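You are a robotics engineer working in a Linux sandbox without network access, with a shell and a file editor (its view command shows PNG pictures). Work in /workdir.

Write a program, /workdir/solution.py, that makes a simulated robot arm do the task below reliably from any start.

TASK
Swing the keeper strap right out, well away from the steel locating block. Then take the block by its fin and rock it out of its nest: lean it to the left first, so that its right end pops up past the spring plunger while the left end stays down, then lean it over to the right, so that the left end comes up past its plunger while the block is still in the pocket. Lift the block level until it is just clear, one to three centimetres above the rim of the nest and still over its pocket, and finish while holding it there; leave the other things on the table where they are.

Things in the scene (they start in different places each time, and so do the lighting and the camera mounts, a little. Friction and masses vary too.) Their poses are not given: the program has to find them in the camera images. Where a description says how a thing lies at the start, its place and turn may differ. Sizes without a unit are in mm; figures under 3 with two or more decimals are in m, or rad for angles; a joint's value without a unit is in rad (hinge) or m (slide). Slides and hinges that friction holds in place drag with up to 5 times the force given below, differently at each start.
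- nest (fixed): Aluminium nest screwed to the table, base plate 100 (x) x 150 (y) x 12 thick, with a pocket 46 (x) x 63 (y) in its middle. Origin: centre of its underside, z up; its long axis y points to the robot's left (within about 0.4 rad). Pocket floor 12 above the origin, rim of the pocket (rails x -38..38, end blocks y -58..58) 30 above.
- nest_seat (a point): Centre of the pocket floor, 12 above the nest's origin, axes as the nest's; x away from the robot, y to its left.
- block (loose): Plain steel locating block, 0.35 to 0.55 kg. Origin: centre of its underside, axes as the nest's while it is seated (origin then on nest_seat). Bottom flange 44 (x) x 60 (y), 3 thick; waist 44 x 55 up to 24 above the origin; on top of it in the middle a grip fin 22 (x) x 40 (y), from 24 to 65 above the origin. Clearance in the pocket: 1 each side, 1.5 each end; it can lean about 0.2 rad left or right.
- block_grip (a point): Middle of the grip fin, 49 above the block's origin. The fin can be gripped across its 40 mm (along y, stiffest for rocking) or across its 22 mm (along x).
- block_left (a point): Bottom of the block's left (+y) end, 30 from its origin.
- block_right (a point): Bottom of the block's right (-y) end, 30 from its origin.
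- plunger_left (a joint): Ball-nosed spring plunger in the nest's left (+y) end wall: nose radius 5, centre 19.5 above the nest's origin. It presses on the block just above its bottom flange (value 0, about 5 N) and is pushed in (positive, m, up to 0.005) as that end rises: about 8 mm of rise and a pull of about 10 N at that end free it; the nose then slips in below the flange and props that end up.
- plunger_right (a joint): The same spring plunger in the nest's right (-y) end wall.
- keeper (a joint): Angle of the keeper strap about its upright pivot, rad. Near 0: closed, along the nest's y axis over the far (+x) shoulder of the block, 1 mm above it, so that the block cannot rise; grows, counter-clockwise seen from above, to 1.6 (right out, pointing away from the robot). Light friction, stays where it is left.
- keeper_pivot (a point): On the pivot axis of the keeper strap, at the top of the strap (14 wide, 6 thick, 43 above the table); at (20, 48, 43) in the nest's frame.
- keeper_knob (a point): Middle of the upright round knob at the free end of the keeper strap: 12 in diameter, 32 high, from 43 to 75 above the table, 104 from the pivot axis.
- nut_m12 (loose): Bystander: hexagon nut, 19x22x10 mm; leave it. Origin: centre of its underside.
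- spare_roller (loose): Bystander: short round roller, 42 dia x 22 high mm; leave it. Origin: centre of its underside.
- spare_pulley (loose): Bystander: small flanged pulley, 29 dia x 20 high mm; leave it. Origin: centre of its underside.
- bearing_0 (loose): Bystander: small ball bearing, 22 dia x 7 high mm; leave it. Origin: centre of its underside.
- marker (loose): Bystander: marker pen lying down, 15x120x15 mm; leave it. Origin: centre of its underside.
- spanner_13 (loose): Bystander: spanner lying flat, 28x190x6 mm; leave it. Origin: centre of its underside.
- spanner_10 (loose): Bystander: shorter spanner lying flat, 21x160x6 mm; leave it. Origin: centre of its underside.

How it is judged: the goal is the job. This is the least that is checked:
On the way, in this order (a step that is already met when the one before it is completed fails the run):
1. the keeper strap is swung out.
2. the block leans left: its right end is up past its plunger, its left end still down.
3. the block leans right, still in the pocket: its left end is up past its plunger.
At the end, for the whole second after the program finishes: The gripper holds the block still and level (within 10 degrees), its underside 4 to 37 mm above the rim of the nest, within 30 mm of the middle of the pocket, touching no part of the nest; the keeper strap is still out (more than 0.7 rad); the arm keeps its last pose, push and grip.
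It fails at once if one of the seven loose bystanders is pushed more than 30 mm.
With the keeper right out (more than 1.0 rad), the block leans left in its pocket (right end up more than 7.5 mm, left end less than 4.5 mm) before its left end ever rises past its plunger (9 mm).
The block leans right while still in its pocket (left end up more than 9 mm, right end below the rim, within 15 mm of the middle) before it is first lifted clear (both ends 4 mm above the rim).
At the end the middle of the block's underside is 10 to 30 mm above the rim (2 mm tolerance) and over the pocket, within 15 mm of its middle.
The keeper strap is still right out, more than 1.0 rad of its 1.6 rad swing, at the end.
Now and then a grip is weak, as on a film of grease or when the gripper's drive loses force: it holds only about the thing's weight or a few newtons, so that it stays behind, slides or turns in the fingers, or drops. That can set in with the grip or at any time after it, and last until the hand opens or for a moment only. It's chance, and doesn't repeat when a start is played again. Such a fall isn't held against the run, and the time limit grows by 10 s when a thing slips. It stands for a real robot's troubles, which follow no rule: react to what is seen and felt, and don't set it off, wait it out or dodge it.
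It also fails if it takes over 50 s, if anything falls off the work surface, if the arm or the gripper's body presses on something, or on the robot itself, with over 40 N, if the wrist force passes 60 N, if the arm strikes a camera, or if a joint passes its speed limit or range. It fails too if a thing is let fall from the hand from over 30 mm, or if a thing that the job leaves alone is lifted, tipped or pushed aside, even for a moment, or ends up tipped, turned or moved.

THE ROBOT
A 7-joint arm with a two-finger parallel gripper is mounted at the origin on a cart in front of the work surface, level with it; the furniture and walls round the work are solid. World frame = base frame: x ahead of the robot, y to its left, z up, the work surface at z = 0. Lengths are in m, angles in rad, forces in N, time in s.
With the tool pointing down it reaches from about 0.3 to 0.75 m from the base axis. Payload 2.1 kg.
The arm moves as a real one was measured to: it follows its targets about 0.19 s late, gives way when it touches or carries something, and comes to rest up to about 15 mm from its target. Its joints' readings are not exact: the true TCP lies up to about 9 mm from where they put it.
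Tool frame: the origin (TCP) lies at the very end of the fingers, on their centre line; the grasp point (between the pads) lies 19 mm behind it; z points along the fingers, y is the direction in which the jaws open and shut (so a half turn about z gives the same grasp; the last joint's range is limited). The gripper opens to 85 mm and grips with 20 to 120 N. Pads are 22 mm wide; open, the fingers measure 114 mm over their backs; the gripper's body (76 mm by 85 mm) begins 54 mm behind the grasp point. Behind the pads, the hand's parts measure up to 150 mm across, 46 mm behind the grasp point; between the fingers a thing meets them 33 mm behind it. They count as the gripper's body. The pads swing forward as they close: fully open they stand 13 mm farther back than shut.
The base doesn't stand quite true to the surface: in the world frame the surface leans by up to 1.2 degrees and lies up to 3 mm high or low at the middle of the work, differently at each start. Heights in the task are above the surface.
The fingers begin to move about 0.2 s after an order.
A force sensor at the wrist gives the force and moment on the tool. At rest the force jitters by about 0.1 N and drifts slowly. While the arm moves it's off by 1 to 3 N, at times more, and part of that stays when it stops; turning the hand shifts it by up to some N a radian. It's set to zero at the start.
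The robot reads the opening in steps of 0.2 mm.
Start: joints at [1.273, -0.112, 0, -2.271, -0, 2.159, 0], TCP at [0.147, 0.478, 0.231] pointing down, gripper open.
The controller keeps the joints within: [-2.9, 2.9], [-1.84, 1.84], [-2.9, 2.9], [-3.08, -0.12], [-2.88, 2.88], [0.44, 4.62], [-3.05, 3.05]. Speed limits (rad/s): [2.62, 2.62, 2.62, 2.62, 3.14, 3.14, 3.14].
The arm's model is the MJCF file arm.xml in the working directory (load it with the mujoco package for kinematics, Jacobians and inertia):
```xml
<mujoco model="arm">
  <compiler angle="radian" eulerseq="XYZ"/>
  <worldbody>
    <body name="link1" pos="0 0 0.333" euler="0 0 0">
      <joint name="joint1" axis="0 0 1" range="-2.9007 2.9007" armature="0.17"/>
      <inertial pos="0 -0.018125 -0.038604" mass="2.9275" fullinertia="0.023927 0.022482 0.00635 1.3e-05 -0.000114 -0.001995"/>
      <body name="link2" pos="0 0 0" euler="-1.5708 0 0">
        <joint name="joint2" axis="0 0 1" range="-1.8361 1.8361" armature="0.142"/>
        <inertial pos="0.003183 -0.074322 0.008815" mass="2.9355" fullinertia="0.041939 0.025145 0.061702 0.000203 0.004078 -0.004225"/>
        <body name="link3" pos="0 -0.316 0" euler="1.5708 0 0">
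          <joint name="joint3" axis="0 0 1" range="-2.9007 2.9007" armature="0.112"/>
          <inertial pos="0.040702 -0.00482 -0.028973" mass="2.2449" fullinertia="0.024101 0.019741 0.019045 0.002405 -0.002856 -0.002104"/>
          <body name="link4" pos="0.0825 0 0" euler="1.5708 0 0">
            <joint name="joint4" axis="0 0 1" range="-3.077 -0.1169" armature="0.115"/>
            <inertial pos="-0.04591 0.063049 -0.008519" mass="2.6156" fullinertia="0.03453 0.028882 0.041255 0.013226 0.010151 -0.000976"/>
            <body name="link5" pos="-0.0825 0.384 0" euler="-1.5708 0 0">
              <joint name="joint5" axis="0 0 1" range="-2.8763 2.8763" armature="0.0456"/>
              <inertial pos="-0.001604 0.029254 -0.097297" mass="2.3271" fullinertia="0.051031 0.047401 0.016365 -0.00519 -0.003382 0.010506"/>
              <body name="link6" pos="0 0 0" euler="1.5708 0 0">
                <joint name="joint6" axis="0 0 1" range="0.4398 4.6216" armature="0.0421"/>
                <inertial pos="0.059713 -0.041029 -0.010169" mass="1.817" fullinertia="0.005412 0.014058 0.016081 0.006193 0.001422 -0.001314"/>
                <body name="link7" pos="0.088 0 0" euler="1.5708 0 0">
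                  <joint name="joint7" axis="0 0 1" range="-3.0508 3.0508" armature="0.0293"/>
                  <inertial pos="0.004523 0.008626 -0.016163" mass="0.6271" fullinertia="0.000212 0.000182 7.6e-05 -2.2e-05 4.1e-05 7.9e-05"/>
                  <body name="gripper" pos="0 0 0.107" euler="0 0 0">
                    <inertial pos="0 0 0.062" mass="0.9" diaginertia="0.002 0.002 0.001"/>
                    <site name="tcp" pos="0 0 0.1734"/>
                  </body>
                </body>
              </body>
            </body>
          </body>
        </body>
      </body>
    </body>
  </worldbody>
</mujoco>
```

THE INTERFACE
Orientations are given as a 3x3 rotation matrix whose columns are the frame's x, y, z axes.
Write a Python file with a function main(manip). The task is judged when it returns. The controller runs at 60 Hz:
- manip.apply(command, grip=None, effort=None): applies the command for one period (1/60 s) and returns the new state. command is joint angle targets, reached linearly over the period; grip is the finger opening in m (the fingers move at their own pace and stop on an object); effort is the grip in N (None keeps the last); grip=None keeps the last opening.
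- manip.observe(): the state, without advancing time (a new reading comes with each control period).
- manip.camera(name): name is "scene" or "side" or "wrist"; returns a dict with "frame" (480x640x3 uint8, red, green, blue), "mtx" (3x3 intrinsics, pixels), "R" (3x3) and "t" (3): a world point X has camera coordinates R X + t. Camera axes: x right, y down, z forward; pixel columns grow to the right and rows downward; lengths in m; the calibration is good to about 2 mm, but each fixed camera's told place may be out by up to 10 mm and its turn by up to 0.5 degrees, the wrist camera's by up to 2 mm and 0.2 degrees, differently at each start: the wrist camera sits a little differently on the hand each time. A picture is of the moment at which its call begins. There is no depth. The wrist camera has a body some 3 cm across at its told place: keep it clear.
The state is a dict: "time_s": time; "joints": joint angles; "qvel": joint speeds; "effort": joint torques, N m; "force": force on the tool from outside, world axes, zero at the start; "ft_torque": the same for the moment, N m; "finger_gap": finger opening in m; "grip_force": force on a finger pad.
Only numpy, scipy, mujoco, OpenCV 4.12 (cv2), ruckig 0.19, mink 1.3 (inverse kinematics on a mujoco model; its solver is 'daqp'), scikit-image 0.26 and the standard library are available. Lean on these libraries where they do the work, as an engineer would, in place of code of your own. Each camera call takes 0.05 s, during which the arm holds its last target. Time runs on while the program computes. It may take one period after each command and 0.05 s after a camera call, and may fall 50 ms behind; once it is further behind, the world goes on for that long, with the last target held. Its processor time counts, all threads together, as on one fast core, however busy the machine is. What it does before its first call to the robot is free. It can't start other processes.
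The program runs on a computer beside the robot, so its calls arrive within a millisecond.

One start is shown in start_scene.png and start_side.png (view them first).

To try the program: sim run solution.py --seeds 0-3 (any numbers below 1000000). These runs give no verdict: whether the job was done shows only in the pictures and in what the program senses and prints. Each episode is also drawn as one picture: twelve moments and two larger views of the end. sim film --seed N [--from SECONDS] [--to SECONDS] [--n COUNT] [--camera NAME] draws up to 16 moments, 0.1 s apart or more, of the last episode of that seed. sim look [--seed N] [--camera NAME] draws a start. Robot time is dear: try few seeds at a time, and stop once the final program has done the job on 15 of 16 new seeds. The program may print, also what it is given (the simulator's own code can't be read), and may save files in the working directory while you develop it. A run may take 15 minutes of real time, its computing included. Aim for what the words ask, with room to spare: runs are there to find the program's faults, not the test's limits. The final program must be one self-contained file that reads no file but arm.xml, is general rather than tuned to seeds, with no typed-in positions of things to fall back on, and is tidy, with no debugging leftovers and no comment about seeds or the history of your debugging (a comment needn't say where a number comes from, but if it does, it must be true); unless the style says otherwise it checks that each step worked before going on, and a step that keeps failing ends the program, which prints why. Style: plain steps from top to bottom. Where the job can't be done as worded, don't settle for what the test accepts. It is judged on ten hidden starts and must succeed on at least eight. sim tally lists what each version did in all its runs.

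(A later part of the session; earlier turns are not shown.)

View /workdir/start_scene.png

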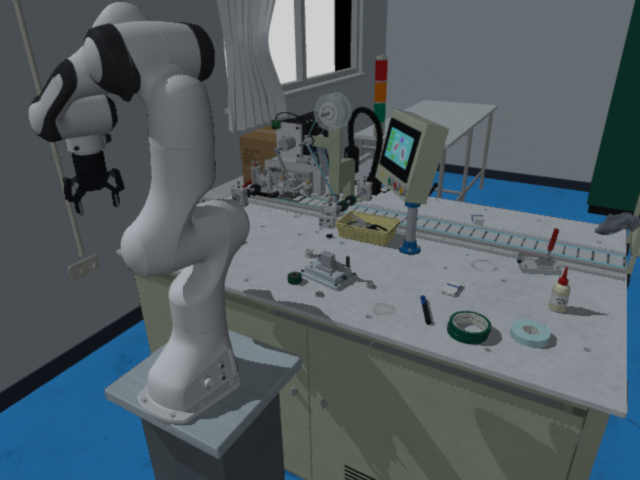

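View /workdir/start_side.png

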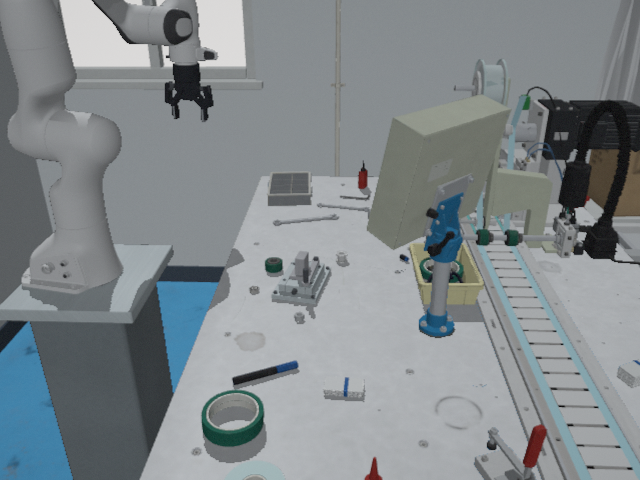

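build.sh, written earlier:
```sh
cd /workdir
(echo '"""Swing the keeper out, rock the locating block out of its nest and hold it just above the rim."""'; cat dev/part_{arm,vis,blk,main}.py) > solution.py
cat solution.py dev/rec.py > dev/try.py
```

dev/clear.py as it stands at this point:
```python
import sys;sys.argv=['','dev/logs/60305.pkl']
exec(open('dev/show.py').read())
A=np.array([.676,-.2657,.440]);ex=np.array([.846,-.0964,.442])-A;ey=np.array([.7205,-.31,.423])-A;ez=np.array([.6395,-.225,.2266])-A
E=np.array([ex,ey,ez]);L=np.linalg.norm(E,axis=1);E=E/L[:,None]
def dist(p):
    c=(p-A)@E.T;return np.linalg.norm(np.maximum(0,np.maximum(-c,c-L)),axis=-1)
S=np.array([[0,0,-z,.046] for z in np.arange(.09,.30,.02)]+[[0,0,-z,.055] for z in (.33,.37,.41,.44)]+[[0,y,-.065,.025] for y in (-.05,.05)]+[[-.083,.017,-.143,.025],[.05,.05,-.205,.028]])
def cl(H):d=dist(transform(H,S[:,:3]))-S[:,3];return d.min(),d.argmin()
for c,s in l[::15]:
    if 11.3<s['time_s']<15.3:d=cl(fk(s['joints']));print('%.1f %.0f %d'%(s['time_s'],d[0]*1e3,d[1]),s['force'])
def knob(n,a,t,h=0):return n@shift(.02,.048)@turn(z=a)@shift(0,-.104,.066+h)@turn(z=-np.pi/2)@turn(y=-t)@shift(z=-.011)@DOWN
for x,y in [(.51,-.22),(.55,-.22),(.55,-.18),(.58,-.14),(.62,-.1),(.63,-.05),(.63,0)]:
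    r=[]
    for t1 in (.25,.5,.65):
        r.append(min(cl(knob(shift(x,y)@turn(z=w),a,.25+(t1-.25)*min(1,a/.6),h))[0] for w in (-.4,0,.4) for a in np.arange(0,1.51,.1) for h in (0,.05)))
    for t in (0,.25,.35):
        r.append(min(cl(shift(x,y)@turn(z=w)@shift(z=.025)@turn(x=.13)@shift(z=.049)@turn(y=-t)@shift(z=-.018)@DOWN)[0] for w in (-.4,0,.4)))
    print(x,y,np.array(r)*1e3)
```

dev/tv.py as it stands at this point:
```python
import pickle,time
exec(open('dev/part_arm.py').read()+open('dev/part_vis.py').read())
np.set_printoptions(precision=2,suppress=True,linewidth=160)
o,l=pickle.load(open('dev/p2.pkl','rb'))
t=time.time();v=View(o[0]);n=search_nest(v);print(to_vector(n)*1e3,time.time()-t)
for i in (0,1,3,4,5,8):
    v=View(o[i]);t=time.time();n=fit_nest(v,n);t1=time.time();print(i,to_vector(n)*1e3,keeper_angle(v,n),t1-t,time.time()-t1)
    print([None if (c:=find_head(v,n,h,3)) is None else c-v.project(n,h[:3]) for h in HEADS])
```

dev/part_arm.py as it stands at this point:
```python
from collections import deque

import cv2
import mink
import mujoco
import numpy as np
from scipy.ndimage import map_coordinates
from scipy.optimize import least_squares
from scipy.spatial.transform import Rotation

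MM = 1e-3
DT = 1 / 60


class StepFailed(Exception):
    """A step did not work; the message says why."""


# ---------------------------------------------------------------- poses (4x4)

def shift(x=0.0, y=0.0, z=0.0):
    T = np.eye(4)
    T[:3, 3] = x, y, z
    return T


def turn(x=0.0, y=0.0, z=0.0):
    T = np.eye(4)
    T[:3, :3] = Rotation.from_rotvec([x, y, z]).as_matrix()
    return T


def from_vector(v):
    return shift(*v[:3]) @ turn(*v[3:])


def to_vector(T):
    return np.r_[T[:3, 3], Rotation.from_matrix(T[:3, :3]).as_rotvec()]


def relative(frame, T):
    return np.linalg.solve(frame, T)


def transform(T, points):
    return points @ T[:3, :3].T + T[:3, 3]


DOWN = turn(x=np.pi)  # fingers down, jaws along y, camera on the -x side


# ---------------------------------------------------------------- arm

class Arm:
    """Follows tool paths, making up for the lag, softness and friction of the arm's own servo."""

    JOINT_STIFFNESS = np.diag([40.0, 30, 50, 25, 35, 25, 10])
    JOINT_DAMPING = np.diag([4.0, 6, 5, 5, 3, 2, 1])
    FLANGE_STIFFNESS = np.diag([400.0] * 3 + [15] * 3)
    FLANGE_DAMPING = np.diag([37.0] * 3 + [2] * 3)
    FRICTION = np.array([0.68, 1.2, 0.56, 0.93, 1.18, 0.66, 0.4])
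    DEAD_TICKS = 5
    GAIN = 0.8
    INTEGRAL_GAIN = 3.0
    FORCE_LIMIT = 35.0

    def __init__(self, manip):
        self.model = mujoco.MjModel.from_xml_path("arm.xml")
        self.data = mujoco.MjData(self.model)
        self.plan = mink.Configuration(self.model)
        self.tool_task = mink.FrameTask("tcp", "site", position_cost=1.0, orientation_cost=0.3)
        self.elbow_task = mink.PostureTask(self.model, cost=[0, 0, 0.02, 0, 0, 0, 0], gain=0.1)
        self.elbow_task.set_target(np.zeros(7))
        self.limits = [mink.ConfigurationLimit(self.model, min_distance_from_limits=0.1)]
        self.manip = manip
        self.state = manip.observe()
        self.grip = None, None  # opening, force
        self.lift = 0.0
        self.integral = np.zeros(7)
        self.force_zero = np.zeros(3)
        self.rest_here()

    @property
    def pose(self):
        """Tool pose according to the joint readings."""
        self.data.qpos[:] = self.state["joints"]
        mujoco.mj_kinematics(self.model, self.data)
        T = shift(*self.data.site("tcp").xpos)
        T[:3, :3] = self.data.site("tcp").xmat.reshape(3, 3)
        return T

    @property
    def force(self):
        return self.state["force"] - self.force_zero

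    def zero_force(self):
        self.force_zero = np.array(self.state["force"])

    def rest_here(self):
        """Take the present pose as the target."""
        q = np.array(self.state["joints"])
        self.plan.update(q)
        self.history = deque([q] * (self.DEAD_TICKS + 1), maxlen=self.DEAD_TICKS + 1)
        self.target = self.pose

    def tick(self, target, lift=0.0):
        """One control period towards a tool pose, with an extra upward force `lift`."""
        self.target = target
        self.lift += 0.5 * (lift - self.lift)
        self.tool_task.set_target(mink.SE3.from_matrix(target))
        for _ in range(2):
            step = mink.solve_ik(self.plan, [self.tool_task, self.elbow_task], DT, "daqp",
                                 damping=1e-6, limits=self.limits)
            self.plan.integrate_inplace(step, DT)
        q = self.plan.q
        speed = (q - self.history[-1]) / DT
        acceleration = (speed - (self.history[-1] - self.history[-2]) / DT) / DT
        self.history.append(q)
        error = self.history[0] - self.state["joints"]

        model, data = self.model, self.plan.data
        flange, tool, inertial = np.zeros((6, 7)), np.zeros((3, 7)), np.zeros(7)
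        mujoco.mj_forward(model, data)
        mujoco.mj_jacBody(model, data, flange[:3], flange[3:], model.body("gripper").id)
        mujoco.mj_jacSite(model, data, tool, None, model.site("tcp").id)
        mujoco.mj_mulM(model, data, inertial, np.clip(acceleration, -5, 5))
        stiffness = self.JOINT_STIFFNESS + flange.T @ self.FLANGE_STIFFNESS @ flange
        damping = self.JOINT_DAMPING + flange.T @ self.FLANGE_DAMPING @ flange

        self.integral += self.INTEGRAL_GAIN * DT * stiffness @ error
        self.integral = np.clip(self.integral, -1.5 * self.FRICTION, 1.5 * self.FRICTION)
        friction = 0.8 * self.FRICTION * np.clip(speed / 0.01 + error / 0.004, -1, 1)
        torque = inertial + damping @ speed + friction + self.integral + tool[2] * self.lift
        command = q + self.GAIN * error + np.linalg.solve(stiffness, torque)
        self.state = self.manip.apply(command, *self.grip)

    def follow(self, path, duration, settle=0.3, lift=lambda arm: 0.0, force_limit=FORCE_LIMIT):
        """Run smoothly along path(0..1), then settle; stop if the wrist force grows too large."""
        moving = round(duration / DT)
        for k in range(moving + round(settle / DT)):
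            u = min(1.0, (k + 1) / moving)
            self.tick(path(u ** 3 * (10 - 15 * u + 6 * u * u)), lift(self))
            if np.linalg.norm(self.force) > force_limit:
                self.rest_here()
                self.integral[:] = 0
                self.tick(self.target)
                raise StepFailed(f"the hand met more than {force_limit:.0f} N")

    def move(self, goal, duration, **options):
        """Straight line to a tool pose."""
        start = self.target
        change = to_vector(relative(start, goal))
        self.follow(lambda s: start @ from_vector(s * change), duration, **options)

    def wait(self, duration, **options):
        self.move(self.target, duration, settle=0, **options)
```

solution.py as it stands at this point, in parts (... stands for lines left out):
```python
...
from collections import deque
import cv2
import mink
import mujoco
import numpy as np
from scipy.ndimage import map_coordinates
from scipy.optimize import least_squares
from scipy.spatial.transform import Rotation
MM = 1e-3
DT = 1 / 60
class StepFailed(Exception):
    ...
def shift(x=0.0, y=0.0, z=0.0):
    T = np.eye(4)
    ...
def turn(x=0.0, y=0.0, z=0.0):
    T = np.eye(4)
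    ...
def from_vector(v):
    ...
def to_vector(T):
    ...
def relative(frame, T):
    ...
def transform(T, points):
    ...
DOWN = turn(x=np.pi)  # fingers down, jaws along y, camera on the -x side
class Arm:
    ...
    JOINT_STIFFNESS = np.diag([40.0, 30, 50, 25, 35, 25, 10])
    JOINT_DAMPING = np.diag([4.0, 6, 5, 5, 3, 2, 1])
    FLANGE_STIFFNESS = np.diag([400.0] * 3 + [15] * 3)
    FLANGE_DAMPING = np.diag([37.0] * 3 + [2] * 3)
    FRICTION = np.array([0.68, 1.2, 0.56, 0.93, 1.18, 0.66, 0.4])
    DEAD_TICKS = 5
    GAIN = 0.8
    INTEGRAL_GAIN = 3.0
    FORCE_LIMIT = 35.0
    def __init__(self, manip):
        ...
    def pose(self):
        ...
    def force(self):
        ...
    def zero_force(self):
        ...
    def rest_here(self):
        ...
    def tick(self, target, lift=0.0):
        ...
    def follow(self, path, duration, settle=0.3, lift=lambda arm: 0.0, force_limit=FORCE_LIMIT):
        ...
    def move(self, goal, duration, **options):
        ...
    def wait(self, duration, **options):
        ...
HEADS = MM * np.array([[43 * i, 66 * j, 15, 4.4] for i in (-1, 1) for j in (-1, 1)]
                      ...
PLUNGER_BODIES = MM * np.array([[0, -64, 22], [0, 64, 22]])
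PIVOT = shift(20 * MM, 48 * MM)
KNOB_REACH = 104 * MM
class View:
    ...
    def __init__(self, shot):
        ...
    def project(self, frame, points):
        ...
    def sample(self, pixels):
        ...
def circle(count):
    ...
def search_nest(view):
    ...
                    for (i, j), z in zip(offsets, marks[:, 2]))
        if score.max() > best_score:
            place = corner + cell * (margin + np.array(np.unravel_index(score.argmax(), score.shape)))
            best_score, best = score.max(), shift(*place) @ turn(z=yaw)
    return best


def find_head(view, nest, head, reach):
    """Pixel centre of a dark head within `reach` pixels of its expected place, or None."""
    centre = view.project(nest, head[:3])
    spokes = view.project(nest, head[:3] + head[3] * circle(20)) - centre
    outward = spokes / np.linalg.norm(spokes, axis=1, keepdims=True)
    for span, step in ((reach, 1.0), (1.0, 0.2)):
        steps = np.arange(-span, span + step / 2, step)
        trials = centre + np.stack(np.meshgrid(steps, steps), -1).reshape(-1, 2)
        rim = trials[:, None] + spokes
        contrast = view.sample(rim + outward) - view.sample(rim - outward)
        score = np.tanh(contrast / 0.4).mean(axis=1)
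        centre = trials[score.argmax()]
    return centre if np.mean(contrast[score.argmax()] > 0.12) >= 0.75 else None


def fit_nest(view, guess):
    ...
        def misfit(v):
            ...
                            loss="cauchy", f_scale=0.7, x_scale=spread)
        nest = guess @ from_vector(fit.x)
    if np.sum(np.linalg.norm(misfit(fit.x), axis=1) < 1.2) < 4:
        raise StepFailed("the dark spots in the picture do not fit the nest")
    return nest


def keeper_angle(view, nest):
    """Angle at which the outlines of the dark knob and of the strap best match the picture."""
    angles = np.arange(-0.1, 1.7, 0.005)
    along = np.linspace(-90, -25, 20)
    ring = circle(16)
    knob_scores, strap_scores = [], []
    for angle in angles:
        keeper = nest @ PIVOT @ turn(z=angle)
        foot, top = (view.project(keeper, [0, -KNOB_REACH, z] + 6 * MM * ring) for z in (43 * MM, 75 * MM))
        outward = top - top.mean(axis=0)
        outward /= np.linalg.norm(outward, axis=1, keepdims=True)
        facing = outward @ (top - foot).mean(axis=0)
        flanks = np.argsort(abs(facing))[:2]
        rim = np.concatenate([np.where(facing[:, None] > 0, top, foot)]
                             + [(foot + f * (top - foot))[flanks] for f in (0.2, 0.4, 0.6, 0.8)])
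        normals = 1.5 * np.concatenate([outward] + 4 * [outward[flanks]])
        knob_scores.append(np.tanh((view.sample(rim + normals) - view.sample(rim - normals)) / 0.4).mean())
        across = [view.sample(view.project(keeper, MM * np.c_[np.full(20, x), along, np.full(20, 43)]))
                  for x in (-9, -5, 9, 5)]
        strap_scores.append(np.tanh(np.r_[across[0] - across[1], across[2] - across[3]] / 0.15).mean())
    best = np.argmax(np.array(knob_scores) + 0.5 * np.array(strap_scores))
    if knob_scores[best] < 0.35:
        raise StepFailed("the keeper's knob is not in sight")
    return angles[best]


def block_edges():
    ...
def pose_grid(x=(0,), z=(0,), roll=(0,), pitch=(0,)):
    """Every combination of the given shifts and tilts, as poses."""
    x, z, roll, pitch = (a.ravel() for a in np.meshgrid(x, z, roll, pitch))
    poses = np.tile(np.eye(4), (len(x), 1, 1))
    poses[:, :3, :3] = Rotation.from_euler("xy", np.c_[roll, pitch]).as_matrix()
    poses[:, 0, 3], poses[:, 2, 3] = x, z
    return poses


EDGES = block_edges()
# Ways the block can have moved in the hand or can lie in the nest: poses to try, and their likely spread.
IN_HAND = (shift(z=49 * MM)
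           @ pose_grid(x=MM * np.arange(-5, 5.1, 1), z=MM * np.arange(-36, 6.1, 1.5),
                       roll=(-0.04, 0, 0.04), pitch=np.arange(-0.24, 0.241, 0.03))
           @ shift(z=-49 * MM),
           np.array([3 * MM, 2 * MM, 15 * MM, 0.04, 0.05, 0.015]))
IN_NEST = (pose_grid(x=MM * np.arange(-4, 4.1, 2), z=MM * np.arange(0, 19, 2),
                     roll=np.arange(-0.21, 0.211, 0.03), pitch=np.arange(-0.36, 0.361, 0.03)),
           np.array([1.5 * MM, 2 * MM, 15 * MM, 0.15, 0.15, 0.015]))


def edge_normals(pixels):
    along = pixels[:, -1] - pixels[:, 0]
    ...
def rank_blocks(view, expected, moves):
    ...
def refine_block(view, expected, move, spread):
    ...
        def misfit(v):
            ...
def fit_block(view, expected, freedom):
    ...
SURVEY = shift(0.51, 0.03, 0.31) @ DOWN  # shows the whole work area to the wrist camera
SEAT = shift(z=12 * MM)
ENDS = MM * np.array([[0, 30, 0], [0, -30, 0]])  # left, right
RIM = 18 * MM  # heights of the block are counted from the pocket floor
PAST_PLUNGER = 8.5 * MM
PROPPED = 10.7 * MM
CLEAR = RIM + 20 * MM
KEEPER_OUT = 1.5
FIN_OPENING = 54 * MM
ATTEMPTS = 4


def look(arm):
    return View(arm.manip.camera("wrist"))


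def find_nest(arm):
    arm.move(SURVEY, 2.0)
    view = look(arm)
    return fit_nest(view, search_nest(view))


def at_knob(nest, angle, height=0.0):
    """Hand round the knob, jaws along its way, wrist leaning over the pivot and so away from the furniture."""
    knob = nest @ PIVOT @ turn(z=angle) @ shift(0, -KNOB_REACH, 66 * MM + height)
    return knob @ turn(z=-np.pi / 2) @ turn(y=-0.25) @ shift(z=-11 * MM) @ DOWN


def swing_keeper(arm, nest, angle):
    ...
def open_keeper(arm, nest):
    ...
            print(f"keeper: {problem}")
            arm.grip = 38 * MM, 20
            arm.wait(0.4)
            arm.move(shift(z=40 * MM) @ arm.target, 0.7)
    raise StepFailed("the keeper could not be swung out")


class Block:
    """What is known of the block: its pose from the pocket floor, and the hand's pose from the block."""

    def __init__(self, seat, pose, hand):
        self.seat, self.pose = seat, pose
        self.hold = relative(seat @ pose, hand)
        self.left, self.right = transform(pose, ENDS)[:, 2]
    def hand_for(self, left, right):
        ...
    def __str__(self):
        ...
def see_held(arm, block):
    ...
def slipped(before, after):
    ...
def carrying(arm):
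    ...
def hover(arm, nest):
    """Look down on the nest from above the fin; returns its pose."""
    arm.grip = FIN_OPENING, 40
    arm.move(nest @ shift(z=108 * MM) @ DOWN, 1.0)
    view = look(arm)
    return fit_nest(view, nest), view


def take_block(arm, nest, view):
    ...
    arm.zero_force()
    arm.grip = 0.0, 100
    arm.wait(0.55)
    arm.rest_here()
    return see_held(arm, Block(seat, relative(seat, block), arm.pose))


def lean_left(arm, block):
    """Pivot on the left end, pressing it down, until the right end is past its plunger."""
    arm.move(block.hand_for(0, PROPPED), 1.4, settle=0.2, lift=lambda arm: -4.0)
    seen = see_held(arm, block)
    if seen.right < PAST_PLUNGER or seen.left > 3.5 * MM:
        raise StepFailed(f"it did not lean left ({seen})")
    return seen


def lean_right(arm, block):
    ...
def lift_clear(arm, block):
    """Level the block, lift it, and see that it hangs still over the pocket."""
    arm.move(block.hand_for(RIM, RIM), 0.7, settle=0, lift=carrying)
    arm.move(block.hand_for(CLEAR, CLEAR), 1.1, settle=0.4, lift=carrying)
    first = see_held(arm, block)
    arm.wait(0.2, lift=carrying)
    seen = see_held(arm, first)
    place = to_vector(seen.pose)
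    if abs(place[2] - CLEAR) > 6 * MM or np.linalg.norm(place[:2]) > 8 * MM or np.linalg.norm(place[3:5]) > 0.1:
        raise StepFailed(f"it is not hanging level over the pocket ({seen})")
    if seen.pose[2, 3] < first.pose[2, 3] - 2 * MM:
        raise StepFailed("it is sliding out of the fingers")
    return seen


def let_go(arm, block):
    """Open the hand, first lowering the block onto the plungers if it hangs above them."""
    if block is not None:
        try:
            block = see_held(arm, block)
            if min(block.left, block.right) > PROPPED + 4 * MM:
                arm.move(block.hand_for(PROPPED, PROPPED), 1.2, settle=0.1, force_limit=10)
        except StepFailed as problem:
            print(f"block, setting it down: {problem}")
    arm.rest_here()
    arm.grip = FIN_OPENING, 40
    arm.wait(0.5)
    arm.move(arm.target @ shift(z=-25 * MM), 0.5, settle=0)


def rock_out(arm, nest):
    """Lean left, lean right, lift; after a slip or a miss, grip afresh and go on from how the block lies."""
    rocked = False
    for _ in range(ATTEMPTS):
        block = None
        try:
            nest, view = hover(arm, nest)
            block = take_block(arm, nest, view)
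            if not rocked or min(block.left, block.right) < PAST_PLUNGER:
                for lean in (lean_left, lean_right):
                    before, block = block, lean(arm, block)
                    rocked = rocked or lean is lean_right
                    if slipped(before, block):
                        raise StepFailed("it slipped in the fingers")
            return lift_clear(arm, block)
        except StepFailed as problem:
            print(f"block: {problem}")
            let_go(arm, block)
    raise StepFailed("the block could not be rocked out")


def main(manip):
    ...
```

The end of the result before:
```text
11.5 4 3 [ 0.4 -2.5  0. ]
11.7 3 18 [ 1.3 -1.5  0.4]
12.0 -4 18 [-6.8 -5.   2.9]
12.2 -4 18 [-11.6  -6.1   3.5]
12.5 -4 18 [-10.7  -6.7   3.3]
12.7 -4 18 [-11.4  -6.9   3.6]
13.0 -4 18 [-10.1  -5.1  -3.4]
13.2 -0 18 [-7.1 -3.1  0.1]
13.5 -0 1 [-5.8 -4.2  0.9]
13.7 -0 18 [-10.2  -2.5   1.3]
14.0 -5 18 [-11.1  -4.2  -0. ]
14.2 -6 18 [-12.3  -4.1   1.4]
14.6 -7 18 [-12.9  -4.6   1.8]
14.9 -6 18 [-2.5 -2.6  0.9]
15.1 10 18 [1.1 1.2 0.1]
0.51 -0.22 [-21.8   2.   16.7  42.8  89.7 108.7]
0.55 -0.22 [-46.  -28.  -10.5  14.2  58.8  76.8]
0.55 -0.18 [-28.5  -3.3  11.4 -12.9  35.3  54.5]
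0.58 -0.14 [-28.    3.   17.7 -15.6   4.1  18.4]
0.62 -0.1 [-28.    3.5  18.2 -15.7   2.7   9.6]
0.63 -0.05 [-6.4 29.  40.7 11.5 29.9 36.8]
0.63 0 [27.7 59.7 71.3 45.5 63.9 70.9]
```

```bash
cd /workdir && cat > dev/clear2.py <<'E'
exec(open('dev/clear.py').read().split('for c,s in l')[0])
def knob(n,a,t,w,h=0):return n@shift(.02,.048)@turn(z=a)@shift(0,-.104,.066+h)@turn(z=-np.pi/2+w)@turn(y=-t)@shift(z=-.011)@DOWN
P=[(.51,-.22),(.55,-.22),(.55,-.18),(.58,-.14),(.62,-.1),(.63,-.05)]
for t0,t1 in ((.3,.6),(.3,.7)):
  for w1 in (-.5,-.3,0,.3):
    print(t0,t1,w1,np.array([min(cl(knob(shift(x,y)@turn(z=w),a,t0+(t1-t0)*min(1,a/.6),w1*a/1.5,h))[0] for w in (-.4,0,.4) for a in np.arange(0,1.51,.1) for h in (0,.05)) for x,y in P])*1e3)
E
python dev/clear2.py
```

```text
0.3 0.6 -0.5 [  4.5 -22.6   2.1   8.2   8.7  33.5]
0.3 0.6 -0.3 [  8.4 -19.4   4.6  10.9  11.3  35.5]
0.3 0.6 0 [ 11.8 -16.3   6.5  12.8  13.3  36.8]
0.3 0.6 0.3 [ 13.5 -19.3   2.4   4.8   4.7  31.9]
0.3 0.7 -0.5 [ 13.1 -12.   11.2  17.2  17.7  40.8]
0.3 0.7 -0.3 [17.6 -8.3 14.  19.1 19.5 43.1]
0.3 0.7 0 [21.5 -4.6 16.3 21.2 21.6 44.6]
0.3 0.7 0.3 [23.  -7.6 11.  17.1 17.3 41.3]
```

```bash
cd /workdir && python - <<'E'
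s=open('dev/part_vis.py').read()
a=s.index('def find_head');b=s.index('def keeper_angle')
s=s[:a]+'''def pixel_grid(span, step):
    steps = np.arange(-span, span + step / 2, step)
    return np.stack(np.meshgrid(steps, steps), -1).reshape(-1, 2)


def head_contrast(view, nest, head, offsets):
    """Outside less inside brightness (-1..1) round a head's rim, for each offset from its expected pixel."""
    rim = view.project(nest, head[:3] + head[3] * circle(20))
    outward = rim - rim.mean(axis=0)
    outward /= np.linalg.norm(outward, axis=1, keepdims=True)
    rims = rim + offsets[:, None]
    return np.tanh((view.sample(rims + outward) - view.sample(rims - outward)) / 0.3)


def find_head(view, nest, head, offset):
    """Pixel centre of a dark head near its expected place, or None."""
    for trials in (pixel_grid(3, 1), pixel_grid(1, 0.2)):
        contrast = head_contrast(view, nest, head, offset + trials)
        best = contrast.mean(axis=1).argmax()
        offset = offset + trials[best]
    return view.project(nest, head[:3]) + offset if np.mean(contrast[best] > 0.25) >= 0.7 else None


def fit_nest(view, guess):
    """Nest pose from its screw heads; the guess steadies what they leave loose."""
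    nest = guess
    spread = np.array([0.01, 0.01, 0.01, 0.01, 0.01, 0.05])
    trials = pixel_grid(round(12 * MM * view.focal / np.linalg.norm(view.eye - nest[:3, 3])), 1)
    votes = sum(np.maximum(head_contrast(view, nest, head, trials).mean(axis=1), 0) for head in HEADS)
    for offset in (trials[votes.argmax()], np.zeros(2)):
        centres = [find_head(view, nest, head, offset) for head in HEADS]
        seen = np.array([c is not None for c in centres])
        if seen.sum() < 3:
            raise StepFailed("too few of the nest's screw heads are in sight")
        found = np.array([c for c in centres if c is not None])

        def misfit(v):
            return view.project(guess @ from_vector(v), HEADS[seen, :3]) - found

        fit = least_squares(lambda v: np.r_[misfit(v).ravel(), 0.4 * v / spread], np.zeros(6),
                            loss="soft_l1", f_scale=0.5, x_scale=spread)
        nest = guess @ from_vector(fit.x)
    if np.sum(np.linalg.norm(misfit(fit.x), axis=1) < 1.2) < 4:
        raise StepFailed("the dark spots in the picture do not fit the nest")
    return nest


'''+s[b:]
open('dev/part_vis.py','w').write(s)

s=open('dev/part_blk.py').read()
s=s.replace("roll=np.arange(-0.21, 0.211, 0.03), pitch=np.arange(-0.36, 0.361, 0.03)","roll=np.arange(-0.33, 0.331, 0.03), pitch=np.arange(-0.36, 0.361, 0.03)")
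open('dev/part_blk.py','w').write(s)

s=open('dev/part_main.py').read()
a=s.index('def at_knob');b=s.index('class Block')
s=s[:a]+'''def hand_at(frame, tilt, depth):
    """Hand pose with the fingertips `depth` past the frame's origin and the wrist leaning towards its -x."""
    return frame @ turn(y=-tilt) @ shift(z=-depth) @ DOWN


def at_knob(nest, angle):
    """Hand round the knob, jaws along its way. The wrist leans in over the pivot, clear of the furniture."""
    knob = nest @ PIVOT @ turn(z=angle) @ shift(0, -KNOB_REACH, 66 * MM) @ turn(z=-np.pi / 2)
    return hand_at(knob, 0.25 + 0.45 * np.tanh(angle / 0.4), 11 * MM)


def swing_keeper(arm, nest, angle):
    """Lead the knob round between loosely closed fingers."""
    arm.grip = KNOB_OPENING, 20
    arm.move(shift(z=50 * MM) @ at_knob(nest, angle), 1.7, settle=0.1)
    arm.zero_force()
    arm.move(at_knob(nest, angle), 0.9, settle=0.1, force_limit=15)
    arm.grip = 16 * MM, 20
    arm.wait(0.4)
    arm.follow(lambda s: at_knob(nest, angle + s * (KEEPER_OUT - angle)), 2.6, settle=0.1, force_limit=25)


def open_keeper(arm, nest):
    """Swing the keeper until it is seen to be right out; returns the nest's pose as last seen."""
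    for swings in range(ATTEMPTS + 1):
        arm.grip = WIDE_OPEN, 20
        arm.move(hand_at(nest @ shift(45 * MM, 55 * MM, 120 * MM), 0.15, 0), 1.4)
        view = look(arm)
        nest = fit_nest(view, nest)
        angle = keeper_angle(view, nest)
        if angle > KEEPER_OUT - 0.2:
            return nest
        if swings == ATTEMPTS:
            raise StepFailed(f"the keeper stays at {angle:.2f} rad")
        try:
            swing_keeper(arm, nest, angle)
        except StepFailed as problem:
            print(f"keeper: {problem}")
        arm.grip = KNOB_OPENING, 20
        arm.wait(0.35)
        arm.move(shift(z=25 * MM) @ arm.target @ shift(z=-35 * MM), 0.7, settle=0)


'''+s[b:]
a=s.index('def hover');b=s.index('def lean_left')
s=s[:a]+'''def at_fin(block):
    """Hand pose that grips the fin across its 40 mm, the wrist leaning back from the furniture."""
    return hand_at(block @ shift(z=49 * MM), 0.3, 17 * MM)


def take_block(arm, nest):
    """Look at the block from just above its fin and grip it, however it lies in the nest."""
    arm.grip = WIDE_OPEN, 40
    arm.move(at_fin(nest @ SEAT @ shift(z=20 * MM)), 1.1)
    view = look(arm)
    try:
        nest = fit_nest(view, nest)
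    except StepFailed as problem:
        print(f"nest: {problem}; keeping the pose seen before")
    seat = nest @ SEAT
    block = fit_block(view, seat, IN_NEST)
    arm.zero_force()
    arm.move(at_fin(block), 0.9, settle=0.2, force_limit=15)
    arm.zero_force()
    arm.grip = 0.0, 100
    arm.wait(0.75)
    arm.rest_here()
    return see_held(arm, Block(seat, relative(seat, block), arm.pose))


'''+s[b:]
s=s.replace("FIN_OPENING = 54 * MM\n","KNOB_OPENING = 38 * MM\nWIDE_OPEN = 85 * MM\n")
s=s.replace('''    arm.grip = FIN_OPENING, 40
    arm.wait(0.5)
    arm.move(arm.target @ shift(z=-25 * MM), 0.5, settle=0)
''','''    arm.grip = WIDE_OPEN, 40
    arm.wait(0.6)
''').replace('''            nest, view = hover(arm, nest)
            block = take_block(arm, nest, view)
''','''            block = take_block(arm, nest)
''').replace('''        raise StepFailed("it is sliding out of the fingers")
''','''        raise StepFailed("it is sliding out of the fingers")
    if arm.force[2] > -1.5:
        raise StepFailed("its weight is not felt")
''')
open('dev/part_main.py','w').write(s)
E
bash dev/build.sh
cat > dev/tn.py <<'E'
import pickle,time,glob
exec(open('solution.py').read())
np.set_printoptions(precision=1,suppress=True,linewidth=160)
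for f in sorted(glob.glob('dev/logs/*')):
    sh,l,note=pickle.load(open(f,'rb'));v=View(sh[0]);n0=search_nest(v);n=fit_nest(v,n0);print(f,to_vector(n0)*1e3,to_vector(n)*1e3)
    for c in sh[1:5]:
        v=View(c);t=time.time()
        try:m=fit_nest(v,n);print('   ',to_vector(m)*1e3,sum(find_head(v,m,h,np.zeros(2)) is not None for h in HEADS),'%.2f'%(time.time()-t))
        except StepFailed as e:print(e)
E
python dev/tn.py
cat > dev/kin.py <<'E'
exec(open('dev/clear.py').read().split('for c,s in l')[0]);exec(open('solution.py').read())
np.set_printoptions(precision=2,suppress=True,linewidth=160)
class Id:
    def observe(s):return dict(joints=np.array([1.273,-.112,0,-2.271,0,2.159,0]),force=np.zeros(3))
    def apply(s,c,*k):
        s.q.append(a.plan.q);s.T.append(a.target);return dict(joints=a.history[1],force=np.zeros(3))
for x,y in [(.42,0),(.44,.2),(.44,-.22),(.51,-.22),(.55,-.18),(.62,-.1),(.64,0),(.63,.22)]:
  for w in (-.4,.4):
    m=Id();m.q=[];m.T=[];a=Arm(m);n=shift(x,y)@turn(z=w);I=hand_at(n@shift(.045,.055,.12),.15,0)
    a.move(SURVEY,2);a.move(I,1.4);swing_keeper(a,n,0.02);a.move(shift(z=.025)@a.target@shift(z=-.035),.7);a.move(I,1.4);a.move(at_fin(n@SEAT@shift(z=.02)),1.1)
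    b=Block(n@SEAT,np.eye(4),at_fin(n@SEAT))
    for L_,R_ in((0,0),(0,.0107),(.018,.0107),(.038,.038)):a.move(b.hand_for(L_,R_),1.4)
    q=np.array(m.q);c=[cl(T)[0] for T in m.T[::5]]
    print(x,y,w,'v',(abs(np.diff(q,axis=0)).max(0)*60/[2.62,2.62,2.62,2.62,3.14,3.14,3.14]).max().round(2),'margin',np.minimum(q.min(0)-M.jnt_range[:,0],M.jnt_range[:,1]-q.max(0)).min().round(2),'ikerr %.1f'%(1e3*max(np.linalg.norm(fk(qq)[:3,3]-T[:3,3]) for qq,T in zip(q,m.T))),'clear %.0f at %.1f'%(min(c)*1e3,np.argmin(c)/12),'q3 %.2f q6 %.2f'%(abs(q[:,2]).max(),q[:,5].max()))
E
python dev/kin.py
```

```text
dev/logs/29515.pkl [ 589.8  -12.1    0.     0.     0.  -350. ] [ 588.   -11.     5.8   -7.3    0.5 -337.1]
    [ 585.9   -9.6    3.9  -15.     1.1 -324.1] 8 0.08
    [ 586.5   -9.4    3.5  -16.3   -6.6 -328.1] 9 0.06
    [ 586.3   -7.4    3.8  -14.6   -7.5 -325.4] 8 0.07
    [ 585.5   -5.8    3.7  -12.    -0.4 -323. ] 4 0.09
dev/logs/47459.pkl [619.8   1.9   0.    0.    0.  300. ] [617.8   2.5   3.4   0.7  -6.  304.9]
    [615.4   3.5   4.5 -20.1 -11.8 297.1] 8 0.09
    [615.6   4.6   4.3 -24.5 -20.  293.8] 9 0.07
    [614.8   5.8   4.3 -19.8 -22.1 297. ] 8 0.07
    [613.8   7.    3.8 -35.  -11.6 293.9] 6 0.05
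dev/logs/57078.pkl [ 627.8   45.9    0.     0.     0.  -375. ] [ 623.7   45.6    8.7    1.8  -17.1 -381.1]
    [ 621.    46.2    7.2    1.    -9.2 -377.8] 9 0.04
    [ 622.6   47.2    6.    -4.9  -17.5 -380.4] 9 0.03
    [ 622.6   49.3    6.6   -0.4  -16.7 -377.5] 8 0.04
    [ 621.9   50.9    7.4    4.   -22.7 -376.9] 6 0.05
dev/logs/60305.pkl [ 515.8 -226.1    0.     0.     0.   -75. ] [ 514.3 -220.8    9.2  -17.     2.9  -99.1]
    [ 507.4 -218.8    5.7  -20.8   10.3  -94.7] 8 0.04
    [ 507.5 -218.8    5.7  -20.3    7.9  -94.2] 8 0.04
    [ 509.9 -219.7    5.3  -23.1    3.2  -97.1] 9 0.04
    [ 509.2 -218.6    5.3  -22.6    4.5  -96.8] 8 0.04
0.42 0 -0.4 v 0.98 margin 0.19 ikerr 0.0 clear 211 at 5.8 q3 0.00 q6 3.21
0.42 0 0.4 v 11.84 margin 0.1 ikerr 22.2 clear 217 at 18.8 q3 1.25 q6 3.82
0.44 0.2 -0.4 v 0.55 margin 0.45 ikerr 0.0 clear 238 at 2.0 q3 0.00 q6 2.99
0.44 0.2 0.4 v 1.8 margin 0.36 ikerr 0.0 clear 238 at 2.0 q3 0.00 q6 3.15
0.44 -0.22 -0.4 v 2.44 margin 0.14 ikerr 0.0 clear 97 at 10.4 q3 0.00 q6 3.19
0.44 -0.22 0.4 v 28.06 margin 0.1 ikerr 233.2 clear 104 at 5.8 q3 0.89 q6 3.92
0.51 -0.22 -0.4 v 1.61 margin 0.6 ikerr 0.0 clear 37 at 11.3 q3 0.00 q6 3.15
0.51 -0.22 0.4 v 17.82 margin 0.1 ikerr 131.9 clear 49 at 5.8 q3 0.66 q6 4.04
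0.55 -0.18 -0.4 v 1.17 margin 0.6 ikerr 0.0 clear 27 at 7.8 q3 0.00 q6 3.08
0.55 -0.18 0.4 v 17.6 margin 0.1 ikerr 131.7 clear 16 at 5.8 q3 0.52 q6 4.09
0.62 -0.1 -0.4 v 0.76 margin 0.6 ikerr 0.0 clear 24 at 5.8 q3 0.00 q6 2.97
0.62 -0.1 0.4 v 2.53 margin 0.1 ikerr 4.7 clear 9 at 18.8 q3 0.32 q6 4.26
0.64 0 -0.4 v 0.61 margin 0.6 ikerr 0.0 clear 71 at 5.8 q3 0.00 q6 2.94
0.64 0 0.4 v 21.72 margin 0.6 ikerr 36.0 clear 63 at 18.8 q3 0.42 q6 3.37
0.63 0.22 -0.4 v 0.54 margin 0.6 ikerr 0.0 clear 226 at 5.8 q3 0.00 q6 2.83
0.63 0.22 0.4 v 0.95 margin 0.6 ikerr 0.0 clear 224 at 18.8 q3 0.00 q6 3.17
```

```bash
cd /workdir && python - <<'E'
s=open('dev/part_arm.py').read()
s=s.replace('''        self.elbow_task = mink.PostureTask(self.model, cost=[0, 0, 0.02, 0, 0, 0, 0], gain=0.1)
''','''        # Sharing sideways leans between joints 3 and 5 keeps the wrist out of its singularity.
        self.elbow_task = mink.PostureTask(self.model, cost=[0, 0, 0.006, 0, 0.01, 0, 0], gain=0.03)
''')
open('dev/part_arm.py','w').write(s)
E
bash dev/build.sh; python dev/kin.py
```

```text
0.42 0 -0.4 v 0.95 margin 0.18 ikerr 0.5 clear 211 at 5.8 q3 1.92 q6 3.53
0.42 0 0.4 v 5.75 margin 0.17 ikerr 0.4 clear 217 at 18.8 q3 1.94 q6 3.81
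0.44 0.2 -0.4 v 0.74 margin 0.38 ikerr 0.0 clear 238 at 2.0 q3 1.28 q6 3.12
0.44 0.2 0.4 v 1.31 margin 0.38 ikerr 0.0 clear 238 at 2.0 q3 1.09 q6 3.63
0.44 -0.22 -0.4 v 1.19 margin 0.41 ikerr 0.0 clear 97 at 10.4 q3 1.07 q6 3.64
0.44 -0.22 0.4 v 0.81 margin 0.38 ikerr 0.0 clear 104 at 5.8 q3 1.68 q6 3.70
0.51 -0.22 -0.4 v 0.66 margin 0.6 ikerr 0.0 clear 37 at 11.3 q3 0.94 q6 3.51
0.51 -0.22 0.4 v 0.75 margin 0.58 ikerr 0.0 clear 49 at 5.8 q3 1.09 q6 3.58
0.55 -0.18 -0.4 v 0.57 margin 0.6 ikerr 0.0 clear 27 at 7.8 q3 0.90 q6 3.43
0.55 -0.18 0.4 v 0.71 margin 0.6 ikerr 0.0 clear 16 at 5.8 q3 0.97 q6 3.53
0.62 -0.1 -0.4 v 0.55 margin 0.6 ikerr 0.0 clear 24 at 5.8 q3 0.81 q6 3.27
0.62 -0.1 0.4 v 0.61 margin 0.6 ikerr 0.0 clear 9 at 18.8 q3 0.70 q6 3.43
0.64 0 -0.4 v 0.54 margin 0.6 ikerr 0.0 clear 71 at 5.8 q3 0.79 q6 3.15
0.64 0 0.4 v 0.58 margin 0.6 ikerr 0.0 clear 63 at 18.8 q3 0.72 q6 3.39
0.63 0.22 -0.4 v 0.53 margin 0.6 ikerr 0.0 clear 226 at 5.8 q3 0.79 q6 2.86
0.63 0.22 0.4 v 0.56 margin 0.6 ikerr 0.0 clear 224 at 18.8 q3 0.73 q6 3.29
```

```bash
cd /workdir && python - <<'E'
s=open('dev/part_arm.py').read()
a=s.index("        # Sharing sideways");b=s.index("        self.limits")
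s=s[:a]+'''        # A weak, slow pull leaves the elbow free to help where the wrist nears its singularity.
        self.elbow_task = mink.PostureTask(self.model, cost=0.005, gain=0.004)
        self.elbow_task.set_target(np.array([0, 0, 0, -2.2, 0, 2.4, 0]))
'''+s[b:]
s=s.replace('''[mink.ConfigurationLimit(self.model, min_distance_from_limits=0.1)]''','''[mink.ConfigurationLimit(self.model, min_distance_from_limits=0.1),
                       mink.VelocityLimit(self.model, {f"joint{i}": 1.05 for i in range(1, 8)})]''')
s=s.replace('''        for _ in range(2):
            step = mink.solve_ik(self.plan, [self.tool_task, self.elbow_task], DT, "daqp",
                                 damping=1e-6, limits=self.limits)
            self.plan.integrate_inplace(step, DT)
''','''        for _ in range(2):
            step = mink.solve_ik(self.plan, [self.tool_task, self.elbow_task], DT / 2, "daqp", limits=self.limits)
            self.plan.integrate_inplace(step, DT / 2)
''').replace("1.05 for","2.1 for")
open('dev/part_arm.py','w').write(s)
s=open('dev/part_main.py').read()
s=s.replace('''def at_knob(''','''def lean_back(frame):
    """0 near the robot, where leaning cramps the wrist; 1 farther out, where furniture overhangs the work."""
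    return np.interp(np.linalg.norm(frame[:2, 3]), [0.44, 0.56], [0, 1])


def at_knob(''',1)
s=s.replace("0.25 + 0.45 * np.tanh","0.25 + 0.45 * lean_back(nest) * np.tanh").replace("49 * MM), 0.3, 17","49 * MM), 0.15 + 0.15 * lean_back(block), 17").replace("at_knob(nest, angle), 1.7","at_knob(nest, angle), 1.9")
open('dev/part_main.py','w').write(s)
s=open('dev/kin.py').read()
s=s.replace("(.44,.2),","(.48,0),(.53,0),(.5,-.12),(.44,.2),").replace("(-.4,.4)","(-.4,0,.4)").replace(".max().round(2),'margin'",".max().round(2),'at %.1f'%(abs(np.diff(q,axis=0)).max(1).argmax()/60),'margin'")
open('dev/kin.py','w').write(s)
E
bash dev/build.sh; python dev/kin.py
```

```text
0.42 0 -0.4 v 0.48 at 4.8 margin 0.27 ikerr 0.0 clear 172 at 10.0 q3 0.68 q6 2.97
0.42 0 0 v 0.6 at 18.3 margin 0.29 ikerr 0.0 clear 191 at 9.2 q3 0.76 q6 2.97
0.42 0 0.4 v 0.64 at 18.1 margin 0.27 ikerr 0.0 clear 204 at 19.0 q3 0.81 q6 3.00
0.48 0 -0.4 v 0.48 at 4.8 margin 0.42 ikerr 0.0 clear 157 at 10.0 q3 0.77 q6 3.01
0.48 0 0 v 0.53 at 4.8 margin 0.44 ikerr 0.0 clear 172 at 5.9 q3 0.77 q6 3.11
0.48 0 0.4 v 0.59 at 4.8 margin 0.42 ikerr 0.0 clear 166 at 19.0 q3 0.76 q6 3.14
0.53 0 -0.4 v 0.43 at 4.8 margin 0.53 ikerr 0.0 clear 137 at 5.9 q3 0.81 q6 3.20
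0.53 0 0 v 0.47 at 4.8 margin 0.56 ikerr 0.0 clear 140 at 5.9 q3 0.79 q6 3.36
0.53 0 0.4 v 0.51 at 4.8 margin 0.53 ikerr 0.0 clear 136 at 19.0 q3 0.83 q6 3.42
0.5 -0.12 -0.4 v 0.46 at 4.8 margin 0.52 ikerr 0.0 clear 83 at 10.0 q3 0.89 q6 3.24
0.5 -0.12 0 v 0.5 at 4.8 margin 0.51 ikerr 0.0 clear 82 at 5.9 q3 0.89 q6 3.31
0.5 -0.12 0.4 v 0.55 at 4.8 margin 0.47 ikerr 0.0 clear 85 at 19.0 q3 1.18 q6 3.35
0.44 0.2 -0.4 v 0.45 at 3.1 margin 0.43 ikerr 0.0 clear 238 at 2.0 q3 0.52 q6 2.97
0.44 0.2 0 v 0.47 at 4.8 margin 0.42 ikerr 0.0 clear 238 at 2.0 q3 0.56 q6 3.00
0.44 0.2 0.4 v 0.53 at 4.8 margin 0.45 ikerr 0.0 clear 238 at 2.0 q3 0.57 q6 3.10
0.44 -0.22 -0.4 v 0.51 at 4.8 margin 0.47 ikerr 0.0 clear 70 at 10.8 q3 0.99 q6 3.19
0.44 -0.22 0 v 0.55 at 4.8 margin 0.42 ikerr 0.0 clear 88 at 10.8 q3 0.98 q6 3.22
0.44 -0.22 0.4 v 0.65 at 4.9 margin 0.41 ikerr 0.0 clear 99 at 10.0 q3 1.65 q6 3.24
0.51 -0.22 -0.4 v 0.42 at 4.8 margin 0.6 ikerr 0.0 clear 35 at 11.4 q3 0.93 q6 3.48
0.51 -0.22 0 v 0.69 at 11.5 margin 0.58 ikerr 0.0 clear 55 at 10.8 q3 0.91 q6 3.56
0.51 -0.22 0.4 v 0.5 at 3.1 margin 0.58 ikerr 0.0 clear 49 at 5.9 q3 1.20 q6 3.57
0.55 -0.18 -0.4 v 0.41 at 4.8 margin 0.6 ikerr 0.0 clear 27 at 7.9 q3 0.89 q6 3.43
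0.55 -0.18 0 v 0.49 at 4.8 margin 0.6 ikerr 0.0 clear 22 at 6.2 q3 0.86 q6 3.53
0.55 -0.18 0.4 v 0.49 at 4.8 margin 0.6 ikerr 0.0 clear 16 at 5.9 q3 1.06 q6 3.56
0.62 -0.1 -0.4 v 0.4 at 4.8 margin 0.6 ikerr 0.0 clear 24 at 5.9 q3 0.80 q6 3.26
0.62 -0.1 0 v 0.41 at 4.8 margin 0.6 ikerr 0.0 clear 19 at 5.9 q3 0.78 q6 3.39
0.62 -0.1 0.4 v 0.46 at 4.9 margin 0.6 ikerr 0.0 clear 9 at 19.0 q3 0.75 q6 3.44
0.64 0 -0.4 v 0.39 at 4.8 margin 0.6 ikerr 0.0 clear 71 at 5.9 q3 0.75 q6 3.14
0.64 0 0 v 0.4 at 4.8 margin 0.6 ikerr 0.0 clear 73 at 5.9 q3 0.73 q6 3.33
0.64 0 0.4 v 0.41 at 4.9 margin 0.6 ikerr 0.0 clear 63 at 19.0 q3 0.70 q6 3.39
0.63 0.22 -0.4 v 0.41 at 4.8 margin 0.6 ikerr 0.0 clear 226 at 5.9 q3 0.64 q6 2.85
0.63 0.22 0 v 0.4 at 4.8 margin 0.6 ikerr 0.0 clear 237 at 5.9 q3 0.63 q6 3.11
0.63 0.22 0.4 v 0.4 at 4.8 margin 0.6 ikerr 0.0 clear 224 at 19.0 q3 0.61 q6 3.29
```

```bash
cd /workdir && mkdir dev/old && mv dev/logs/* dev/old/ && sim run dev/try.py --seeds 25,79,86,44
```

```text
seed 25: ran (24.17 s, 0.12 s of it while the program computed)
  peaks (forces smoothed over 0.04 s; joint_speed as a share of its limit): {'wrist_N': 8.99, 'joint_speed': 0.58}
  printed:
      keeper 0.09 [ 510.1 -218.4    6.5  -21.8    4.1  -96.6]
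      keeper 1.44 [ 510.5 -218.4    6.6  -26.8   -0.5  -97.5]
      lies [-1.6 -0.3  0.3 -8.5 45.8 -1.9] m0.80
      16.4 left end -0.6 mm up, right end 0.2 mm up [-0.8  0.3 49.7 -8.6] slip [ 0.8  0.6 -0.5 -4.4  3.9 -6.8] m0.91 F [-0.3  0.3  0.9] g102
      18.1 left end 0.5 mm up, right end 12.0 mm up [ -0.7  -0.2   2.8 -10.6] slip [ -0.5  -0.9   0.4 -12.7   4.1 -11.9] m0.93 F [-1.2  1.6  5.4] g103
      20.3 left end 17.9 mm up, right end 9.6 mm up [-1.2  2.1 -1.9  5.5] slip [ 0.5  0.9 -0.4 13.7 -4.5  4.5] m0.90 F [-4.3  0.7 -1.2] g102
      22.6 left end 38.2 mm up, right end 39.1 mm up [ 0.7 -1.3 -3.6 -4.2] slip [ -0.4  -0.9   0.5 -13.8  -2.6  -4. ] m0.82 F [-0.3  0.  -5.1] g102
      22.8 left end 37.8 mm up, right end 39.2 mm up [ 0.7 -1.7 -2.7 -8.4] slip [ 0.1 -0.4 -0.1 -7.7  1.1 -2.7] m0.87 F [-0.5 -0.1 -5.2] g102
    done: holding the block 20 mm above the rim
    dev/logs/2948.pkl
seed 79: ran (24.22 s, 0.17 s of it while the program computed)
  peaks (forces smoothed over 0.04 s; joint_speed as a share of its limit): {'wrist_N': 5.66, 'joint_speed': 0.43}
  printed:
      keeper 0.11 [ 628.1  -93.1    3.9  -14.8  -18.9 -367.5]
      keeper 1.44 [ 628.4  -93.2    4.4  -25.6  -27.5 -368.3]
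      lies [ 0.   0.3  0.3 10.3 -0.2  7. ] m0.93
      16.5 left end -0.2 mm up, right end -0.2 mm up [ 0.8  0.7  1.3 -4.2] slip [  0.8   0.4  -0.6  -9.8   1.6 -11.2] m0.84 F [-0.6 -0.3  1.1] g104
      18.1 left end -0.5 mm up, right end 10.1 mm up [ 0.2 -0.1 -0.1  7.8] slip [-0.   0.3  0.1  4.9 -0.   6.1] m0.78 F [0.1 0.1 2.8] g104
      20.4 left end 17.6 mm up, right end 10.2 mm up [ 0.4  1.1 -1.4 -4.2] slip [ 0.  -0.1 -0.  -0.9 -1.4 -5. ] m0.83 F [ 0.7  1.1 -1. ] g103
      22.6 left end 37.3 mm up, right end 37.6 mm up [ 0.2 -0.4 -2.5 -2.5] slip [ 0.2 -0.1 -0.1 -3.  -2.5 -2.6] m0.81 F [ 0.1 -0.2 -5.1] g103
      22.9 left end 37.3 mm up, right end 37.6 mm up [-0.6  0.1 10.3 -4.1] slip [-0.6 -0.1  0.  -1.6 12.6 -2.4] m0.83 F [-0.2 -0.2 -5.1] g103
    done: holding the block 19 mm above the rim
    dev/logs/99077.pkl
seed 86: ran (24.32 s, 0.28 s of it while the program computed)
  peaks (forces smoothed over 0.04 s; joint_speed as a share of its limit): {'wrist_N': 5.62, 'joint_speed': 0.58}
  printed:
      keeper 0.02 [464.4 -86.4   8.1 -19.   -5.1 -94.8]
      keeper 1.47 [464.7 -86.5   8.2 -24.4 -12.1 -96.1]
      lies [ 0.2  0.1  0.4  5.7 -2.6  4.3] m0.96
      16.5 left end -0.3 mm up, right end 0.1 mm up [ 0.7  0.3  0.2 -4.9] slip [  0.5   0.1  -0.5 -13.4   2.8  -9.3] m0.85 F [ 0.1 -0.7 -0.2] g103
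      18.2 left end -0.6 mm up, right end 10.3 mm up [ 0.3 -0.  -6.2 -3. ] slip [ 0.1 -0.2  0.1 -1.9 -5.2 -4.2] m0.87 F [0.9 0.5 1.9] g103
      20.4 left end 17.3 mm up, right end 10.9 mm up [-1.  -0.4  1.1 -9. ] slip [ -0.2  -1.1   0.4 -17.6  -0.6 -10.5] m0.91 F [ 0.9  0.5 -2.5] g103
      22.7 left end 38.2 mm up, right end 38.0 mm up [ 0.6  0.1 -0.5  1.2] slip [-0.1  0.2 -0.   4.   1.   1.1] m0.76 F [ 0.1 -0.1 -4.4] g103
      22.9 left end 38.1 mm up, right end 37.9 mm up [0.3 0.3 3.9 1.1] slip [-0.1  0.  -0.   0.   4.1 -0.4] m0.80 F [ 0.  -0.2 -4.4] g103
    done: holding the block 20 mm above the rim
    dev/logs/97813.pkl
seed 44: ran (24.17 s, 0.12 s of it while the program computed)
  peaks (forces smoothed over 0.04 s; joint_speed as a share of its limit): {'wrist_N': 9.11, 'joint_speed': 0.56}
  printed:
      keeper 0.10 [ 503.9 -150.9    5.8  -32.8  -16.   383.1]
      keeper 1.44 [ 503.9 -151.     5.   -40.   -25.5  382. ]
      lies [ 0.3  0.3  0.2  8.7 -1.2  2.1] m0.96
      16.4 left end 0.1 mm up, right end 0.1 mm up [ 0.3  0.6 11.  -6. ] slip [ 0.1  0.3 -0.2 -8.1 12.2 -8.1] m0.92 F [-0.5  0.2  1.5] g103
      18.1 left end 0.8 mm up, right end 12.3 mm up [  1.9  -0.2 -11.2  -2.6] slip [  0.1  -0.6   0.3 -10.7  -7.5  -4.8] m0.85 F [-0.7  2.1  7.2] g104
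      20.3 left end 17.4 mm up, right end 10.2 mm up [-0.3  0.9 -2.9 -1.4] slip [ 0.  -0.2  0.  -4.4 -3.5 -1.8] m0.85 F [-0.9  0.6 -2.7] g103
      22.6 left end 37.2 mm up, right end 37.4 mm up [-2.4 -0.3 69.6  1.1] slip [-2.5 -0.1 -0.2 -3.  69.5  1.4] m0.86 F [-0.4 -0.2 -4.7] g103
      22.8 left end 37.4 mm up, right end 37.6 mm up [-2.1 -0.1 65.5  3.4] slip [ 0.1  0.1 -0.   0.  -3.9  2.1] m0.86 F [-0.2 -0.1 -4.5] g103
    done: holding the block 19 mm above the rim
    dev/logs/6068.pkl
seed 25 drawn, picture: /workdir/pics/film_13_25.png
seed 44 drawn, picture: /workdir/pics/film_13_44.png
seed 79 drawn, picture: /workdir/pics/film_13_79.png
seed 86 drawn, picture: /workdir/pics/film_13_86.png
4 run
```

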